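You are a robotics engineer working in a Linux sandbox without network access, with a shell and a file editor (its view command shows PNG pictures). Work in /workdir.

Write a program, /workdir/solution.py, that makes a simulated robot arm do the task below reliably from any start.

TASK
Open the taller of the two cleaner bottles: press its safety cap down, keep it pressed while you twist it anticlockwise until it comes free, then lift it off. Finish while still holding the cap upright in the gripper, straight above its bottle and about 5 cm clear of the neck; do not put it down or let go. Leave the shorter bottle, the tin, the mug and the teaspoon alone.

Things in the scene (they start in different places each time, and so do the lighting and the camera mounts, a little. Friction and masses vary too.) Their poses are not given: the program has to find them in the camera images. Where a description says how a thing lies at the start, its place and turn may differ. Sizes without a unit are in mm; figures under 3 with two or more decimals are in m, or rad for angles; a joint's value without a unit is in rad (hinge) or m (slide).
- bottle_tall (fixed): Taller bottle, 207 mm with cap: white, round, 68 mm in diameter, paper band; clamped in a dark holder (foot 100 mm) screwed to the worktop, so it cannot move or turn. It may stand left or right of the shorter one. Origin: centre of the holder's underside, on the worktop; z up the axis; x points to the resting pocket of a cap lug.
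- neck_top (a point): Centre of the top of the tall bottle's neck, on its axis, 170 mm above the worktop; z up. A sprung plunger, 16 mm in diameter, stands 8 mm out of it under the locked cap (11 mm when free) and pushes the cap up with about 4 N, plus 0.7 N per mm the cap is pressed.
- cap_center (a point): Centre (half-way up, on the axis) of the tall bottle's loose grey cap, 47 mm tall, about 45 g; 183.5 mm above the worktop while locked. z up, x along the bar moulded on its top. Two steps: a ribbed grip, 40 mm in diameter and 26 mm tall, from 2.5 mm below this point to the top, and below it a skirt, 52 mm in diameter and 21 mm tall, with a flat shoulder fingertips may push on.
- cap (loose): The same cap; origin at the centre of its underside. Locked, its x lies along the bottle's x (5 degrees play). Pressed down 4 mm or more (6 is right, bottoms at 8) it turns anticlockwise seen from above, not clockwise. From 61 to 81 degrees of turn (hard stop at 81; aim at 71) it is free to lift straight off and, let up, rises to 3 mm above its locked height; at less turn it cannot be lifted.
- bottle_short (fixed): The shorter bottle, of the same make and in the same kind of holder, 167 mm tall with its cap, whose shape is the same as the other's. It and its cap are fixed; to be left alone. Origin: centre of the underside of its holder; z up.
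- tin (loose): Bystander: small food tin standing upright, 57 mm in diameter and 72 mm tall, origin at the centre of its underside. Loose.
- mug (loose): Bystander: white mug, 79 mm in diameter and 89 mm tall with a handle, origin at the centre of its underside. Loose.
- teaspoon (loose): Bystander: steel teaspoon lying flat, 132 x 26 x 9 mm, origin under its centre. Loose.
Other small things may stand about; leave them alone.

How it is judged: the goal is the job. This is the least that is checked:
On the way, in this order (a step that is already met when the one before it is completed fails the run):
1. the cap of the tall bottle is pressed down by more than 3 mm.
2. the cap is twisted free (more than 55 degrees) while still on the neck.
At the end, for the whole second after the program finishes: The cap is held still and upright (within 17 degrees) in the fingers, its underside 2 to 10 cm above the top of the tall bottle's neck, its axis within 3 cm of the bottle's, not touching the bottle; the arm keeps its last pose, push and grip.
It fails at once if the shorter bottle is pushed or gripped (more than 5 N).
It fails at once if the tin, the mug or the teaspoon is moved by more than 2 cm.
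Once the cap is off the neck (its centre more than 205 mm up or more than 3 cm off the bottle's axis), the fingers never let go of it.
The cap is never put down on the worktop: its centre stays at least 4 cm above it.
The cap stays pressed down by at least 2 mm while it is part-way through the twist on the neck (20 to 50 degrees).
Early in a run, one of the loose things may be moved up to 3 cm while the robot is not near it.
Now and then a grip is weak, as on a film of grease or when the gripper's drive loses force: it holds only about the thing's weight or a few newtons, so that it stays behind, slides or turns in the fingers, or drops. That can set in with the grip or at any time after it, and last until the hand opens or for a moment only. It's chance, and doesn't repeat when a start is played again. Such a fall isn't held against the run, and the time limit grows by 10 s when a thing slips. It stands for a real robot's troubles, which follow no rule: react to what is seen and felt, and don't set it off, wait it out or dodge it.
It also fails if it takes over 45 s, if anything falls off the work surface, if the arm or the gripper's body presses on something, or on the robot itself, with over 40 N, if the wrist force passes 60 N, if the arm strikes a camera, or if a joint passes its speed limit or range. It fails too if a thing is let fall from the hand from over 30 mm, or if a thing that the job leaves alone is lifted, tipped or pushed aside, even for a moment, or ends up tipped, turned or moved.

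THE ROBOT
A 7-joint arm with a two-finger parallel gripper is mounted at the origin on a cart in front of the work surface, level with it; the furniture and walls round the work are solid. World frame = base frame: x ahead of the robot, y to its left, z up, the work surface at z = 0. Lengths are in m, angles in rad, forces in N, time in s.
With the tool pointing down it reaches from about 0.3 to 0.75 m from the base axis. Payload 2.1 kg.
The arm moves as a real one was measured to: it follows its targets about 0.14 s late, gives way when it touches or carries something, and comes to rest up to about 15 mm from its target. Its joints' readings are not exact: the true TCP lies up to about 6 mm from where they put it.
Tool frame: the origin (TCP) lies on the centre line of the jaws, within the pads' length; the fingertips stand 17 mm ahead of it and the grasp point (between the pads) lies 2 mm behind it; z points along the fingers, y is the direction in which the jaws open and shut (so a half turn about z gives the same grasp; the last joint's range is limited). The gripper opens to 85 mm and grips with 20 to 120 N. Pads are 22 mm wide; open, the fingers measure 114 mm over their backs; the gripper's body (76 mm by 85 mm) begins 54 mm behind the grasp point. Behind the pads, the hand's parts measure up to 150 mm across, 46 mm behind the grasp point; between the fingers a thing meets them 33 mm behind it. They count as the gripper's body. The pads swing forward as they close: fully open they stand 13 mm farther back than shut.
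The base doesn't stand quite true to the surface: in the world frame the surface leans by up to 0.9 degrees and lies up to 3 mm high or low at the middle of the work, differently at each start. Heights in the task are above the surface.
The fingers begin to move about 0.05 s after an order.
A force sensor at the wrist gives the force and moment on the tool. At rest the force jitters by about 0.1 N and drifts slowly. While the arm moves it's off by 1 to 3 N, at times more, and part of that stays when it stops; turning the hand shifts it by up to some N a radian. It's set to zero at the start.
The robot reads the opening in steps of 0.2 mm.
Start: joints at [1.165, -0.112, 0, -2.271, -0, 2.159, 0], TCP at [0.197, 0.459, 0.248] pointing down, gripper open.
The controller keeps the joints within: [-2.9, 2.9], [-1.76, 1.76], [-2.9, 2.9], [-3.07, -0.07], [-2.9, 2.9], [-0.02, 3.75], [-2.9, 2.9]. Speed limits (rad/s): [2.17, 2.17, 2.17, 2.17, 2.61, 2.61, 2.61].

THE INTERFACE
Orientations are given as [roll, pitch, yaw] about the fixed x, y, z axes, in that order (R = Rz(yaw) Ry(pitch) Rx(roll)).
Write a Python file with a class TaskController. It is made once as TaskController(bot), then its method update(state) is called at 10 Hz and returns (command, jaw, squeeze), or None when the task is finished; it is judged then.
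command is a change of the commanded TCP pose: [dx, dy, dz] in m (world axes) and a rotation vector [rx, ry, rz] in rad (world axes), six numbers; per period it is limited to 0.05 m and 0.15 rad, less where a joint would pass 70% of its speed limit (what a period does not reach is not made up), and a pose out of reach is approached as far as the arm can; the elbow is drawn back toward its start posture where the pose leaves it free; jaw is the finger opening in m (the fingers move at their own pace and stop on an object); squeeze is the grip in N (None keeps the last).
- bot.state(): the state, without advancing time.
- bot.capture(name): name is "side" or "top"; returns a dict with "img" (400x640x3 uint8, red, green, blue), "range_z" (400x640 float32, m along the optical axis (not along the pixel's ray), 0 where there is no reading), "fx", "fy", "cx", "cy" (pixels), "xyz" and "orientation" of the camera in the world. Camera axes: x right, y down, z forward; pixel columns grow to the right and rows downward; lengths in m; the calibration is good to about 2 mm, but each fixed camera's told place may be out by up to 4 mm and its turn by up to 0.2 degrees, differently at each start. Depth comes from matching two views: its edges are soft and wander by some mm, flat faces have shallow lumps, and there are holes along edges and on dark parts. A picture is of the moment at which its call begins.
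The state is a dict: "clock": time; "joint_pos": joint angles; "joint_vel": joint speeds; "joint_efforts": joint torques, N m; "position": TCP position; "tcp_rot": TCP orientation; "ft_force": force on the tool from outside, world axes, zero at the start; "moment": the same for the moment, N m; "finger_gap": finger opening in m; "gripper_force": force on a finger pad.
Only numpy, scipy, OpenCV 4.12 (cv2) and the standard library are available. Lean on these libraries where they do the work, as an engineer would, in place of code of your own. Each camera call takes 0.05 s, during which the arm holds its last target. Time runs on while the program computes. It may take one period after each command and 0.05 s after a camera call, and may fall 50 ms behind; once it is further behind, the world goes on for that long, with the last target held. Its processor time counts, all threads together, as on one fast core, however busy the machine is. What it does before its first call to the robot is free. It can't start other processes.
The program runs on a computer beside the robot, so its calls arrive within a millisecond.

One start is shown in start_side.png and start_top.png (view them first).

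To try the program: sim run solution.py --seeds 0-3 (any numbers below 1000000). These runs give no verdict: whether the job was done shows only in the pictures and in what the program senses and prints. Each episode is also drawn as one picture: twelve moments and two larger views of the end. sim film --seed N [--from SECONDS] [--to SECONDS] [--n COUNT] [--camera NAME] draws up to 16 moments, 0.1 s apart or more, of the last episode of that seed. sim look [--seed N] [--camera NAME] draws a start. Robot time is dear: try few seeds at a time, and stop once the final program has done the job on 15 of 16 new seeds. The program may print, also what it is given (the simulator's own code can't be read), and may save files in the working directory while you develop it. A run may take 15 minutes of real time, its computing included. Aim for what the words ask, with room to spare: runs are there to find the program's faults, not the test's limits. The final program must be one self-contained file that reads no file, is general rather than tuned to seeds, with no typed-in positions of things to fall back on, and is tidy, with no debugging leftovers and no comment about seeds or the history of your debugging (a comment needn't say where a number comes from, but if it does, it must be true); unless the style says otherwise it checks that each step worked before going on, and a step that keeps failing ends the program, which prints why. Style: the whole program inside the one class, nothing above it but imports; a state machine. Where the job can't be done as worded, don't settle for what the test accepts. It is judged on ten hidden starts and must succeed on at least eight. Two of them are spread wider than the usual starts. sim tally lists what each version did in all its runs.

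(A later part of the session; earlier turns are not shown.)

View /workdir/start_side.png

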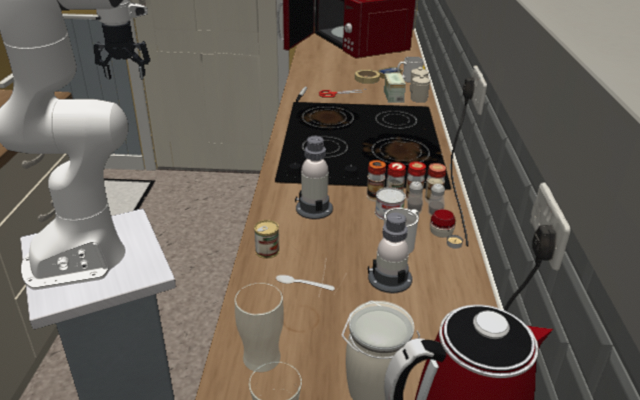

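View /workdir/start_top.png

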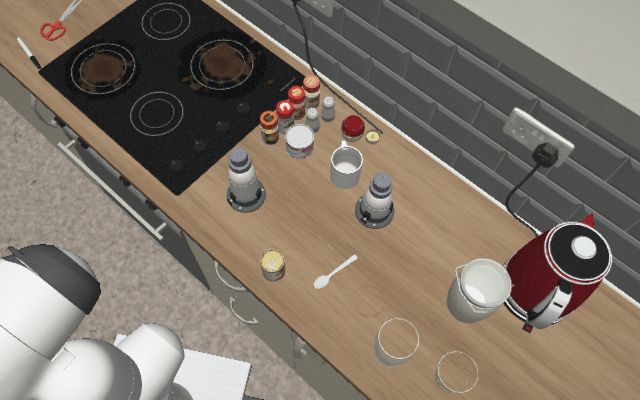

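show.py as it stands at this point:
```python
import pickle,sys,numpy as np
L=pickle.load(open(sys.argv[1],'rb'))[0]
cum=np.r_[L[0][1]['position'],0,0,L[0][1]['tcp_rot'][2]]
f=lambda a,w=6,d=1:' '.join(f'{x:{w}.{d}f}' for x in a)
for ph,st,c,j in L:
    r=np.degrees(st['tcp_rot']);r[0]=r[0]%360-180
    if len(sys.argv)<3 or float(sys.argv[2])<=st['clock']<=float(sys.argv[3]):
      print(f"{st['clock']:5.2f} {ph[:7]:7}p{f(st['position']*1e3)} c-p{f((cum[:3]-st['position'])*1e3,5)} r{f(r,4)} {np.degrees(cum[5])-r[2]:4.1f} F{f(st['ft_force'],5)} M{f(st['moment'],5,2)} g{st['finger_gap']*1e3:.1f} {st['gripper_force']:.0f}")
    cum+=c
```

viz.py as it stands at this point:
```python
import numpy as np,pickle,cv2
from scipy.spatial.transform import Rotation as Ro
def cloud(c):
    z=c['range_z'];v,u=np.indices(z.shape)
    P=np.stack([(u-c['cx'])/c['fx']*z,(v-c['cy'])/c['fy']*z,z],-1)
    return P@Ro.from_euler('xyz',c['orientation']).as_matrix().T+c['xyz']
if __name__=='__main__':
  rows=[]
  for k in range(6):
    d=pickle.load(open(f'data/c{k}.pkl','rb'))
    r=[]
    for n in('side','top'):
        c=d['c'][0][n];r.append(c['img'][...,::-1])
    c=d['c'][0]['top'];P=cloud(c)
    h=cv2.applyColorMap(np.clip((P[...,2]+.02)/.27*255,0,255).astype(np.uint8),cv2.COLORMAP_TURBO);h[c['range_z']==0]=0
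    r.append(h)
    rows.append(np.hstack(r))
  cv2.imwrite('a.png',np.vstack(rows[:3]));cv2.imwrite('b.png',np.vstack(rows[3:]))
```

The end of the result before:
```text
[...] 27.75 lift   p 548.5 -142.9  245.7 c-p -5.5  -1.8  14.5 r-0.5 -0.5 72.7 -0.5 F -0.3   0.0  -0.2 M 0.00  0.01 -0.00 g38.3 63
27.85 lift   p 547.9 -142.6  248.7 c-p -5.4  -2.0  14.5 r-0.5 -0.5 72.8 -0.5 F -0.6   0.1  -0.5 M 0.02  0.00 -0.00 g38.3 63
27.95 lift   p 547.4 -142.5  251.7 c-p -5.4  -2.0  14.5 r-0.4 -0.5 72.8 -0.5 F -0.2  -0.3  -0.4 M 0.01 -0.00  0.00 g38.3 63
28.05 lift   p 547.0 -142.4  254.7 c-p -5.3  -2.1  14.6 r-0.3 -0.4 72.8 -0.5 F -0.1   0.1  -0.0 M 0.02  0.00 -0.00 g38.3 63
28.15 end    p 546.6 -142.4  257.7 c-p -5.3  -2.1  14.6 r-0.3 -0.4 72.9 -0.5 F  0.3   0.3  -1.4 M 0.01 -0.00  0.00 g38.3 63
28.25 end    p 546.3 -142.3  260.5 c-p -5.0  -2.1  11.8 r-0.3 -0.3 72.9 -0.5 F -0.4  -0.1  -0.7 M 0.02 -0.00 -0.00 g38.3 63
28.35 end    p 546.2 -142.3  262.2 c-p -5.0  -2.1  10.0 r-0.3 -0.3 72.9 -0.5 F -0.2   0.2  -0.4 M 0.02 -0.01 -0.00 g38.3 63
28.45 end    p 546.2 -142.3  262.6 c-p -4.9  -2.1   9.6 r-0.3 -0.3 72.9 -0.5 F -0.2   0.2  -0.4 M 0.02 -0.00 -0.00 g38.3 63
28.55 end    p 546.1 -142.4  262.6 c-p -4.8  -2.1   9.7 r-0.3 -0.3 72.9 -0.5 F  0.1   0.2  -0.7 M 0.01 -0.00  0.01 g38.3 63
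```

```bash
cd /workdir; python3 show.py data/e5410.pkl 11.8 16.6; python3 - <<'E'
from viz import *
L,C=pickle.load(open('data/e5410.pkl','rb'))
o=[]
for ph,st,cs in C:
    r=[]
    for n,c in cs.items():
        q=Ro.from_euler('xyz',c['orientation']).inv().apply([.543,-.143,.22]-c['xyz']);u=int(q[0]/q[2]*c['fx']+c['cx']);vv=int(q[1]/q[2]*c['fy']+c['cy'])
        r.append(cv2.resize(c['img'][vv-50:vv+50,u-50:u+50,::-1],None,fx=5,fy=5,interpolation=cv2.INTER_CUBIC))
    o.append(np.vstack(r))
cv2.imwrite('a.png',np.hstack(o))
E
```

View /workdir/pics/film_7_0.png

View /workdir/a.png

```text
11.85 turn   p 543.4 -144.7  204.2 c-p -7.9  -3.0   7.7 r-0.1 -0.4 -7.1 -0.6 F  0.8  -1.2   0.2 M 0.06  0.04 -0.01 g69.9 0
11.95 close  p 542.6 -145.2  203.9 c-p -7.3  -3.0   8.2 r-0.1 -0.2 -7.1 -0.5 F  1.6  -1.1  -0.2 M 0.06  0.03 -0.01 g69.9 0
12.05 close  p 541.9 -145.9  203.8 c-p -6.6  -2.3   8.4 r-0.1 -0.1 -7.2 -0.4 F  0.9  -0.9  -0.4 M 0.05  0.03 -0.01 g64.2 0
12.15 close  p 541.8 -146.2  203.9 c-p -6.5  -2.1   8.2 r-0.1 -0.1 -7.2 -0.4 F  2.5   2.5   4.3 M 1.37 -0.34 -0.04 g49.6 3
12.25 close  p 543.2 -143.2  206.9 c-p -8.0  -5.1   5.3 r-0.1 -0.3 -6.9 -0.8 F -0.3  -0.5  -0.7 M-0.30  0.49  0.03 g39.6 20
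12.35 close  p 542.5 -143.3  207.1 c-p -7.2  -4.9   5.1 r-0.2 -0.2 -6.8 -0.8 F  2.1   1.0  -0.9 M 0.57 -0.27 -0.02 g39.6 21
12.45 close  p 542.5 -143.3  207.1 c-p -7.2  -5.0   5.1 r-0.2 -0.2 -6.8 -0.8 F  1.8   0.6  -0.7 M 0.47 -0.27 -0.02 g39.6 21
12.55 close  p 542.5 -143.3  207.1 c-p -7.2  -5.0   5.1 r-0.1 -0.2 -6.8 -0.8 F  1.9   0.6  -0.6 M 0.46 -0.26 -0.02 g39.6 21
12.65 close  p 542.5 -143.3  207.1 c-p -7.2  -5.0   5.1 r-0.1 -0.2 -6.8 -0.8 F  2.0   0.7  -0.6 M 0.45 -0.26 -0.02 g39.6 21
12.75 close  p 542.5 -143.3  207.1 c-p -7.2  -5.0   5.1 r-0.1 -0.2 -6.8 -0.8 F  1.7   0.6  -0.5 M 0.45 -0.25 -0.01 g39.6 21
12.85 close  p 542.5 -143.3  207.1 c-p -7.2  -5.0   5.1 r-0.1 -0.2 -6.9 -0.8 F  1.8   0.6  -0.5 M 0.44 -0.26 -0.01 g39.6 21
12.95 close  p 542.5 -143.3  207.1 c-p -7.2  -5.0   5.1 r-0.1 -0.2 -6.9 -0.8 F  1.7   0.6  -0.5 M 0.44 -0.26 -0.02 g39.6 21
13.05 close  p 542.5 -143.3  207.1 c-p -7.2  -5.0   5.1 r-0.1 -0.2 -6.9 -0.8 F  1.9   0.5  -0.4 M 0.43 -0.25 -0.02 g39.6 21
13.15 close  p 542.5 -143.3  207.0 c-p -7.2  -5.0   5.1 r-0.1 -0.2 -6.9 -0.8 F  2.0   0.5  -0.3 M 0.43 -0.25 -0.01 g39.6 21
13.25 close  p 542.5 -143.3  207.0 c-p -7.2  -5.0   5.1 r-0.1 -0.2 -6.9 -0.7 F  1.8   0.5  -0.2 M 0.42 -0.24 -0.01 g39.6 21
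13.35 null   p 542.5 -143.3  207.1 c-p -7.2  -4.9   5.1 r-0.1 -0.2 -6.9 -0.7 F  1.9   0.5  -0.1 M 0.42 -0.23 -0.01 g39.6 21
13.45 null   p 542.5 -143.2  207.0 c-p -6.8  -1.9   5.1 r-0.1 -0.2 -6.9 -0.8 F  1.5  -0.4   0.1 M 0.10 -0.17 -0.01 g39.6 21
13.55 null   p 542.5 -143.2  207.0 c-p -6.8  -1.9   5.1 r-0.1 -0.2 -6.9 -0.7 F  1.5  -0.8  -0.1 M 0.02 -0.16 -0.01 g39.6 21
13.65 null   p 542.5 -143.2  207.0 c-p -6.8  -1.9   5.1 r-0.1 -0.2 -6.9 -0.7 F  1.5  -0.7  -0.1 M 0.00 -0.16 -0.01 g39.6 21
13.75 null   p 542.5 -143.2  207.0 c-p -6.8  -1.9   5.1 r-0.1 -0.2 -6.9 -0.7 F  1.3  -0.9   0.1 M-0.01 -0.15 -0.01 g39.6 21
13.85 open   p 542.5 -143.2  207.0 c-p -6.8  -1.9   5.1 r-0.1 -0.2 -6.9 -0.7 F  1.5  -0.9   0.0 M-0.01 -0.15 -0.01 g39.6 21
13.95 open   p 542.3 -143.1  206.9 c-p -6.6  -2.0   5.3 r-0.0 -0.2 -6.9 -0.7 F  0.4  -0.7   0.1 M 0.10  0.05 -0.01 g44.5 0
14.05 open   p 542.2 -143.1  206.9 c-p -6.5  -2.0   5.3 r-0.0 -0.2 -6.9 -0.7 F  0.7  -0.8  -0.1 M 0.05  0.03 -0.01 g44.9 0
14.15 open   p 542.1 -143.3  206.8 c-p -6.4  -1.8   5.3 r-0.0 -0.2 -6.9 -0.7 F  0.9  -0.6   0.1 M 0.10  0.02 -0.01 g45.1 0
14.25 turn   p 542.1 -143.2  206.8 c-p -6.5  -1.9   5.3 r-0.0 -0.2 -6.9 -0.7 F  0.8  -0.9   0.1 M 0.05  0.04 -0.01 g45.1 0
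14.35 turn   p 542.1 -143.3  206.8 c-p -6.1  -1.9   4.8 r-0.0 -0.2 -6.9 -0.7 F  0.9  -1.0   0.1 M 0.05  0.04 -0.01 g45.1 0
14.45 turn   p 542.0 -143.2  206.8 c-p -5.8  -2.0   4.2 r-0.0 -0.2 -6.9 -0.7 F  0.8  -1.0   0.0 M 0.06  0.03 -0.01 g45.1 0
14.55 turn   p 541.9 -143.2  206.8 c-p -5.4  -2.0   3.7 r-0.0 -0.1 -6.9 -0.7 F  0.8  -0.9   0.1 M 0.04  0.04 -0.01 g45.1 0
14.65 turn   p 541.9 -143.1  206.7 c-p -5.0  -2.1   3.2 r 0.0 -0.1 -6.9 -0.7 F  0.8  -1.1  -0.1 M 0.04  0.04 -0.01 g45.1 0
14.75 turn   p 541.8 -143.1  206.7 c-p -4.6  -2.3   2.7 r 0.0 -0.1 -6.9 -0.7 F  0.8  -1.1  -0.1 M 0.04  0.04 -0.01 g45.1 0
14.85 turn   p 541.8 -143.0  206.7 c-p -4.2  -2.4   2.2 r 0.0 -0.1 -6.9 -0.7 F  0.9  -1.1  -0.0 M 0.04  0.04 -0.01 g45.1 0
14.95 turn   p 541.8 -143.0  206.7 c-p -3.8  -2.6   1.7 r 0.0 -0.1 -6.9 -0.7 F  0.8  -1.0  -0.2 M 0.04  0.04 -0.01 g45.1 0
15.05 turn   p 541.8 -142.9  206.7 c-p -3.4  -2.7   1.2 r 0.0 -0.1 -6.9 -0.7 F  1.0  -1.1   0.0 M 0.04  0.03 -0.01 g45.1 0
15.15 seat   p 541.8 -142.9  206.7 c-p -3.0  -2.9   0.7 r 0.0 -0.1 -6.9 -0.7 F  0.6  -1.0  -0.1 M 0.04  0.04 -0.01 g45.1 0
15.35 seat   p 541.8 -143.0  206.7 c-p -2.7  -2.9  -0.5 r 0.0 -0.1 -6.9 -0.7 F  0.9  -1.2   0.1 M 0.03  0.04 -0.00 g45.1 0
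15.45 seat   p 541.7 -143.0  206.4 c-p -2.4  -3.0  -1.4 r 0.0 -0.0 -6.9 -0.7 F  1.1  -0.8   0.2 M 0.04  0.03 -0.01 g45.1 0
15.55 seat   p 541.5 -143.0  205.5 c-p -1.9  -3.1  -1.7 r 0.0  0.0 -6.9 -0.7 F  0.8  -1.5  -0.2 M 0.03  0.03 -0.01 g45.1 0
15.65 seat   p 541.2 -142.9  204.3 c-p -1.3  -3.2  -1.7 r 0.0  0.2 -6.9 -0.7 F  1.5  -1.5  -0.1 M 0.04  0.02 -0.01 g45.1 0
15.75 seat   p 540.9 -142.9  203.0 c-p -0.7  -3.4  -1.6 r 0.0  0.3 -6.9 -0.7 F  1.5  -1.1  -0.1 M 0.05  0.01 -0.02 g45.1 0
15.85 seat   p 540.6 -142.8  201.7 c-p  0.0  -3.5  -1.5 r 0.1  0.4 -6.9 -0.7 F  1.0  -0.8   0.1 M 0.04  0.03 -0.01 g45.1 0
15.95 seat   p 540.4 -142.7  200.6 c-p  0.8  -3.7  -1.6 r 0.1  0.5 -6.9 -0.7 F  1.0  -0.6   0.0 M 0.04  0.02 -0.01 g45.1 0
16.05 seat   p 540.1 -142.7  199.5 c-p  1.6  -3.9  -1.7 r 0.1  0.6 -6.9 -0.7 F  0.9  -1.2   0.1 M 0.03  0.02 -0.00 g45.1 0
16.15 seat   p 540.1 -142.7  198.6 c-p  2.2  -4.0  -2.0 r 0.1  0.7 -6.9 -0.7 F  1.0  -1.0  -0.1 M 0.04  0.02 -0.01 g45.1 0
16.25 seat   p 540.6 -142.7  197.9 c-p  2.3  -4.2  -2.5 r 0.1  0.7 -6.9 -0.7 F  0.4  -0.7   2.0 M 0.23  0.21  0.01 g45.1 1
16.35 seat   p 540.8 -142.6  197.9 c-p  2.6  -4.4  -3.7 r 0.1  0.6 -6.8 -0.7 F -0.4  -0.4   2.0 M 0.24  0.37  0.02 g45.1 1
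16.45 seat   p 540.9 -142.6  197.8 c-p  2.9  -4.5  -4.8 r 0.0  0.6 -6.8 -0.7 F -0.9  -0.4   2.3 M 0.28  0.46  0.02 g45.1 1
16.55 seat   p 541.1 -142.5  197.6 c-p  3.1  -4.8  -5.8 r 0.0  0.5 -6.8 -0.7 F -1.6   0.0   4.0 M 0.29  0.69  0.01 g45.1 2
```

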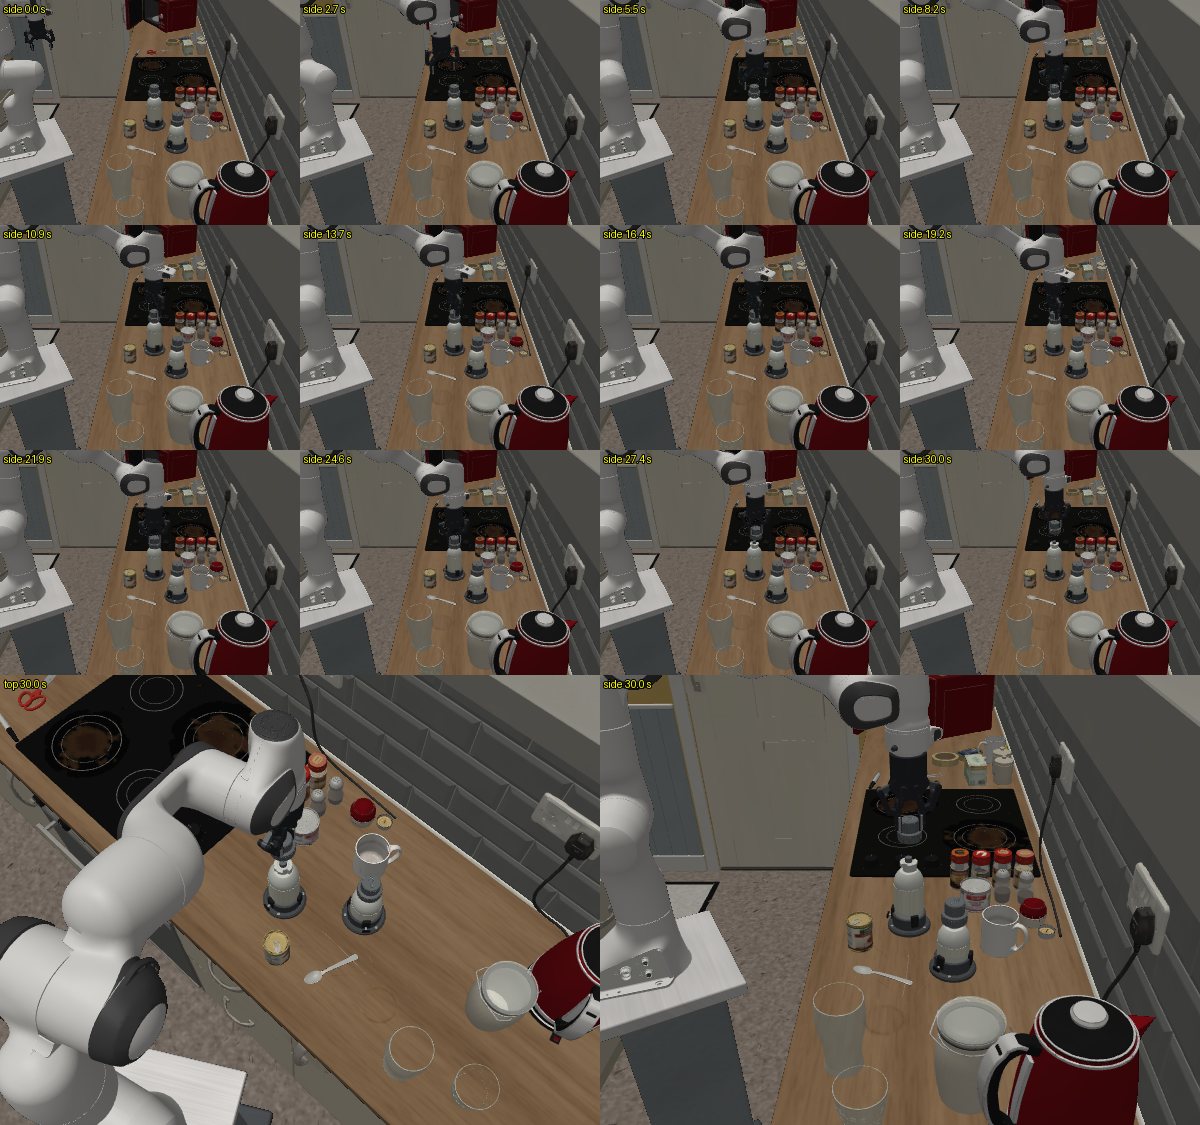

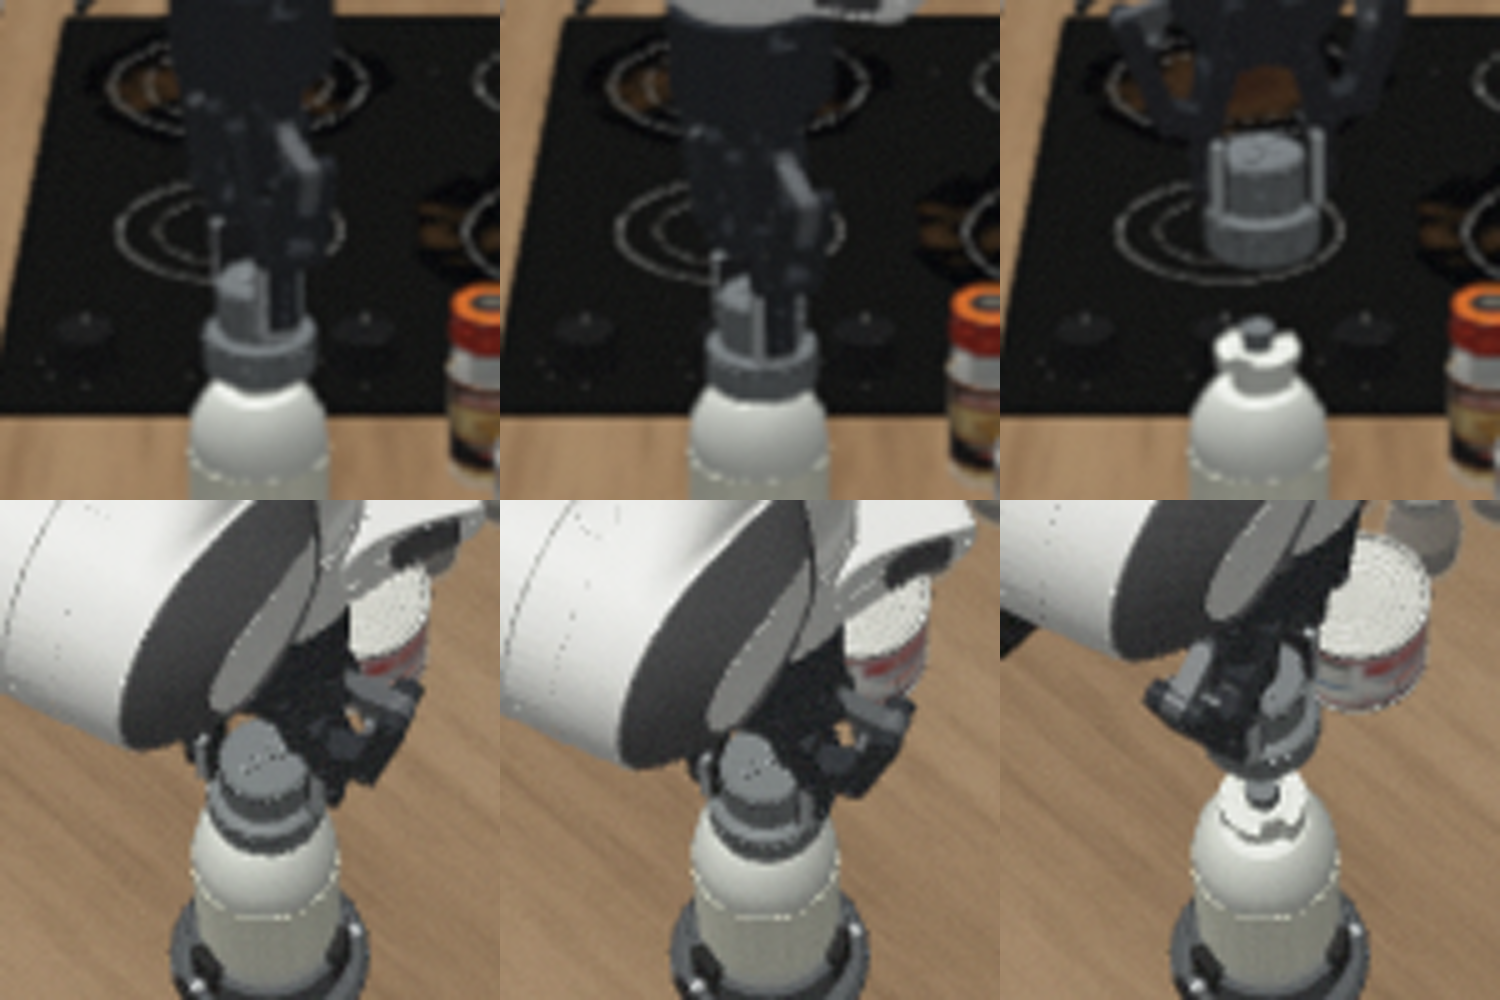

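```bash
cd /workdir; python3 - <<'E'
from viz import *
d=pickle.load(open('data/c2.pkl','rb'))
for n in('top','side'):
  c=d['c'][0][n];P=cloud(c)[c['range_z']>0]
  for z in(.1,.2,.3,.4,.5,.6):
    m=(abs(P[:,2]-z)<.02)&(P[:,0]>.68)&(P[:,1]>-.35)&(P[:,1]<.3)
    if m.any():print(n,z,np.percentile(P[m,0],[0,1,50]))
L,C=pickle.load(open('data/e5410.pkl','rb'))
o=[]
xy=np.array([.5411,-.1463])
for ph,st,cs in C[::2]:
  for n,c in cs.items():
        P=cloud(c)[c['range_z']>0];Q=P[(np.hypot(*(P[:,:2]-xy).T)<.07)&(P[:,2]>.1)]-[xy[0],xy[1],.1]
        v=xy-c['xyz'][:2];v/=np.linalg.norm(v)
        im=np.full((720,480,3),255,np.uint8)
        a=Q[:,:2]@v;b=Q[:,:2]@[-v[1],v[0]]
        for aa,bb,z in zip(a,b,Q[:,2]):
            if abs(bb)<.015: cv2.circle(im,(int(120+aa*3000),int(700-z*3000)),1,(0,0,255),-1)
            if abs(aa)<.04:cv2.circle(im,(int(360+bb*3000),int(700-z*3000)),1,(255,0,0),-1)
        for z in (.16,.17,.181,.207,.152+.072): cv2.line(im,(0,int(1000-z*3000)),(480,int(1000-z*3000)),(0,160,0))
        cv2.line(im,(120,0),(120,720),(0,0,0));cv2.line(im,(360,0),(360,720),(0,0,0))
        o.append(im)
cv2.imwrite('a.png',np.hstack(o))
E
```

View /workdir/a.png

```text
top 0.1 [0.70770049 0.71543342 0.8833265 ]
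top 0.2 [0.86479963 0.86935502 0.94829731]
top 0.3 [0.86534887 0.86963255 0.91466838]
top 0.4 [0.86393726 0.86715361 0.87789734]
side 0.1 [0.68081832 0.71189821 0.86249279]
side 0.2 [0.86118134 0.86407256 0.99145977]
side 0.3 [0.86268372 0.86751299 0.97408221]
side 0.4 [0.87013196 0.88131826 1.02268219]
side 0.5 [0.75996712 0.76115807 0.83408341]
```

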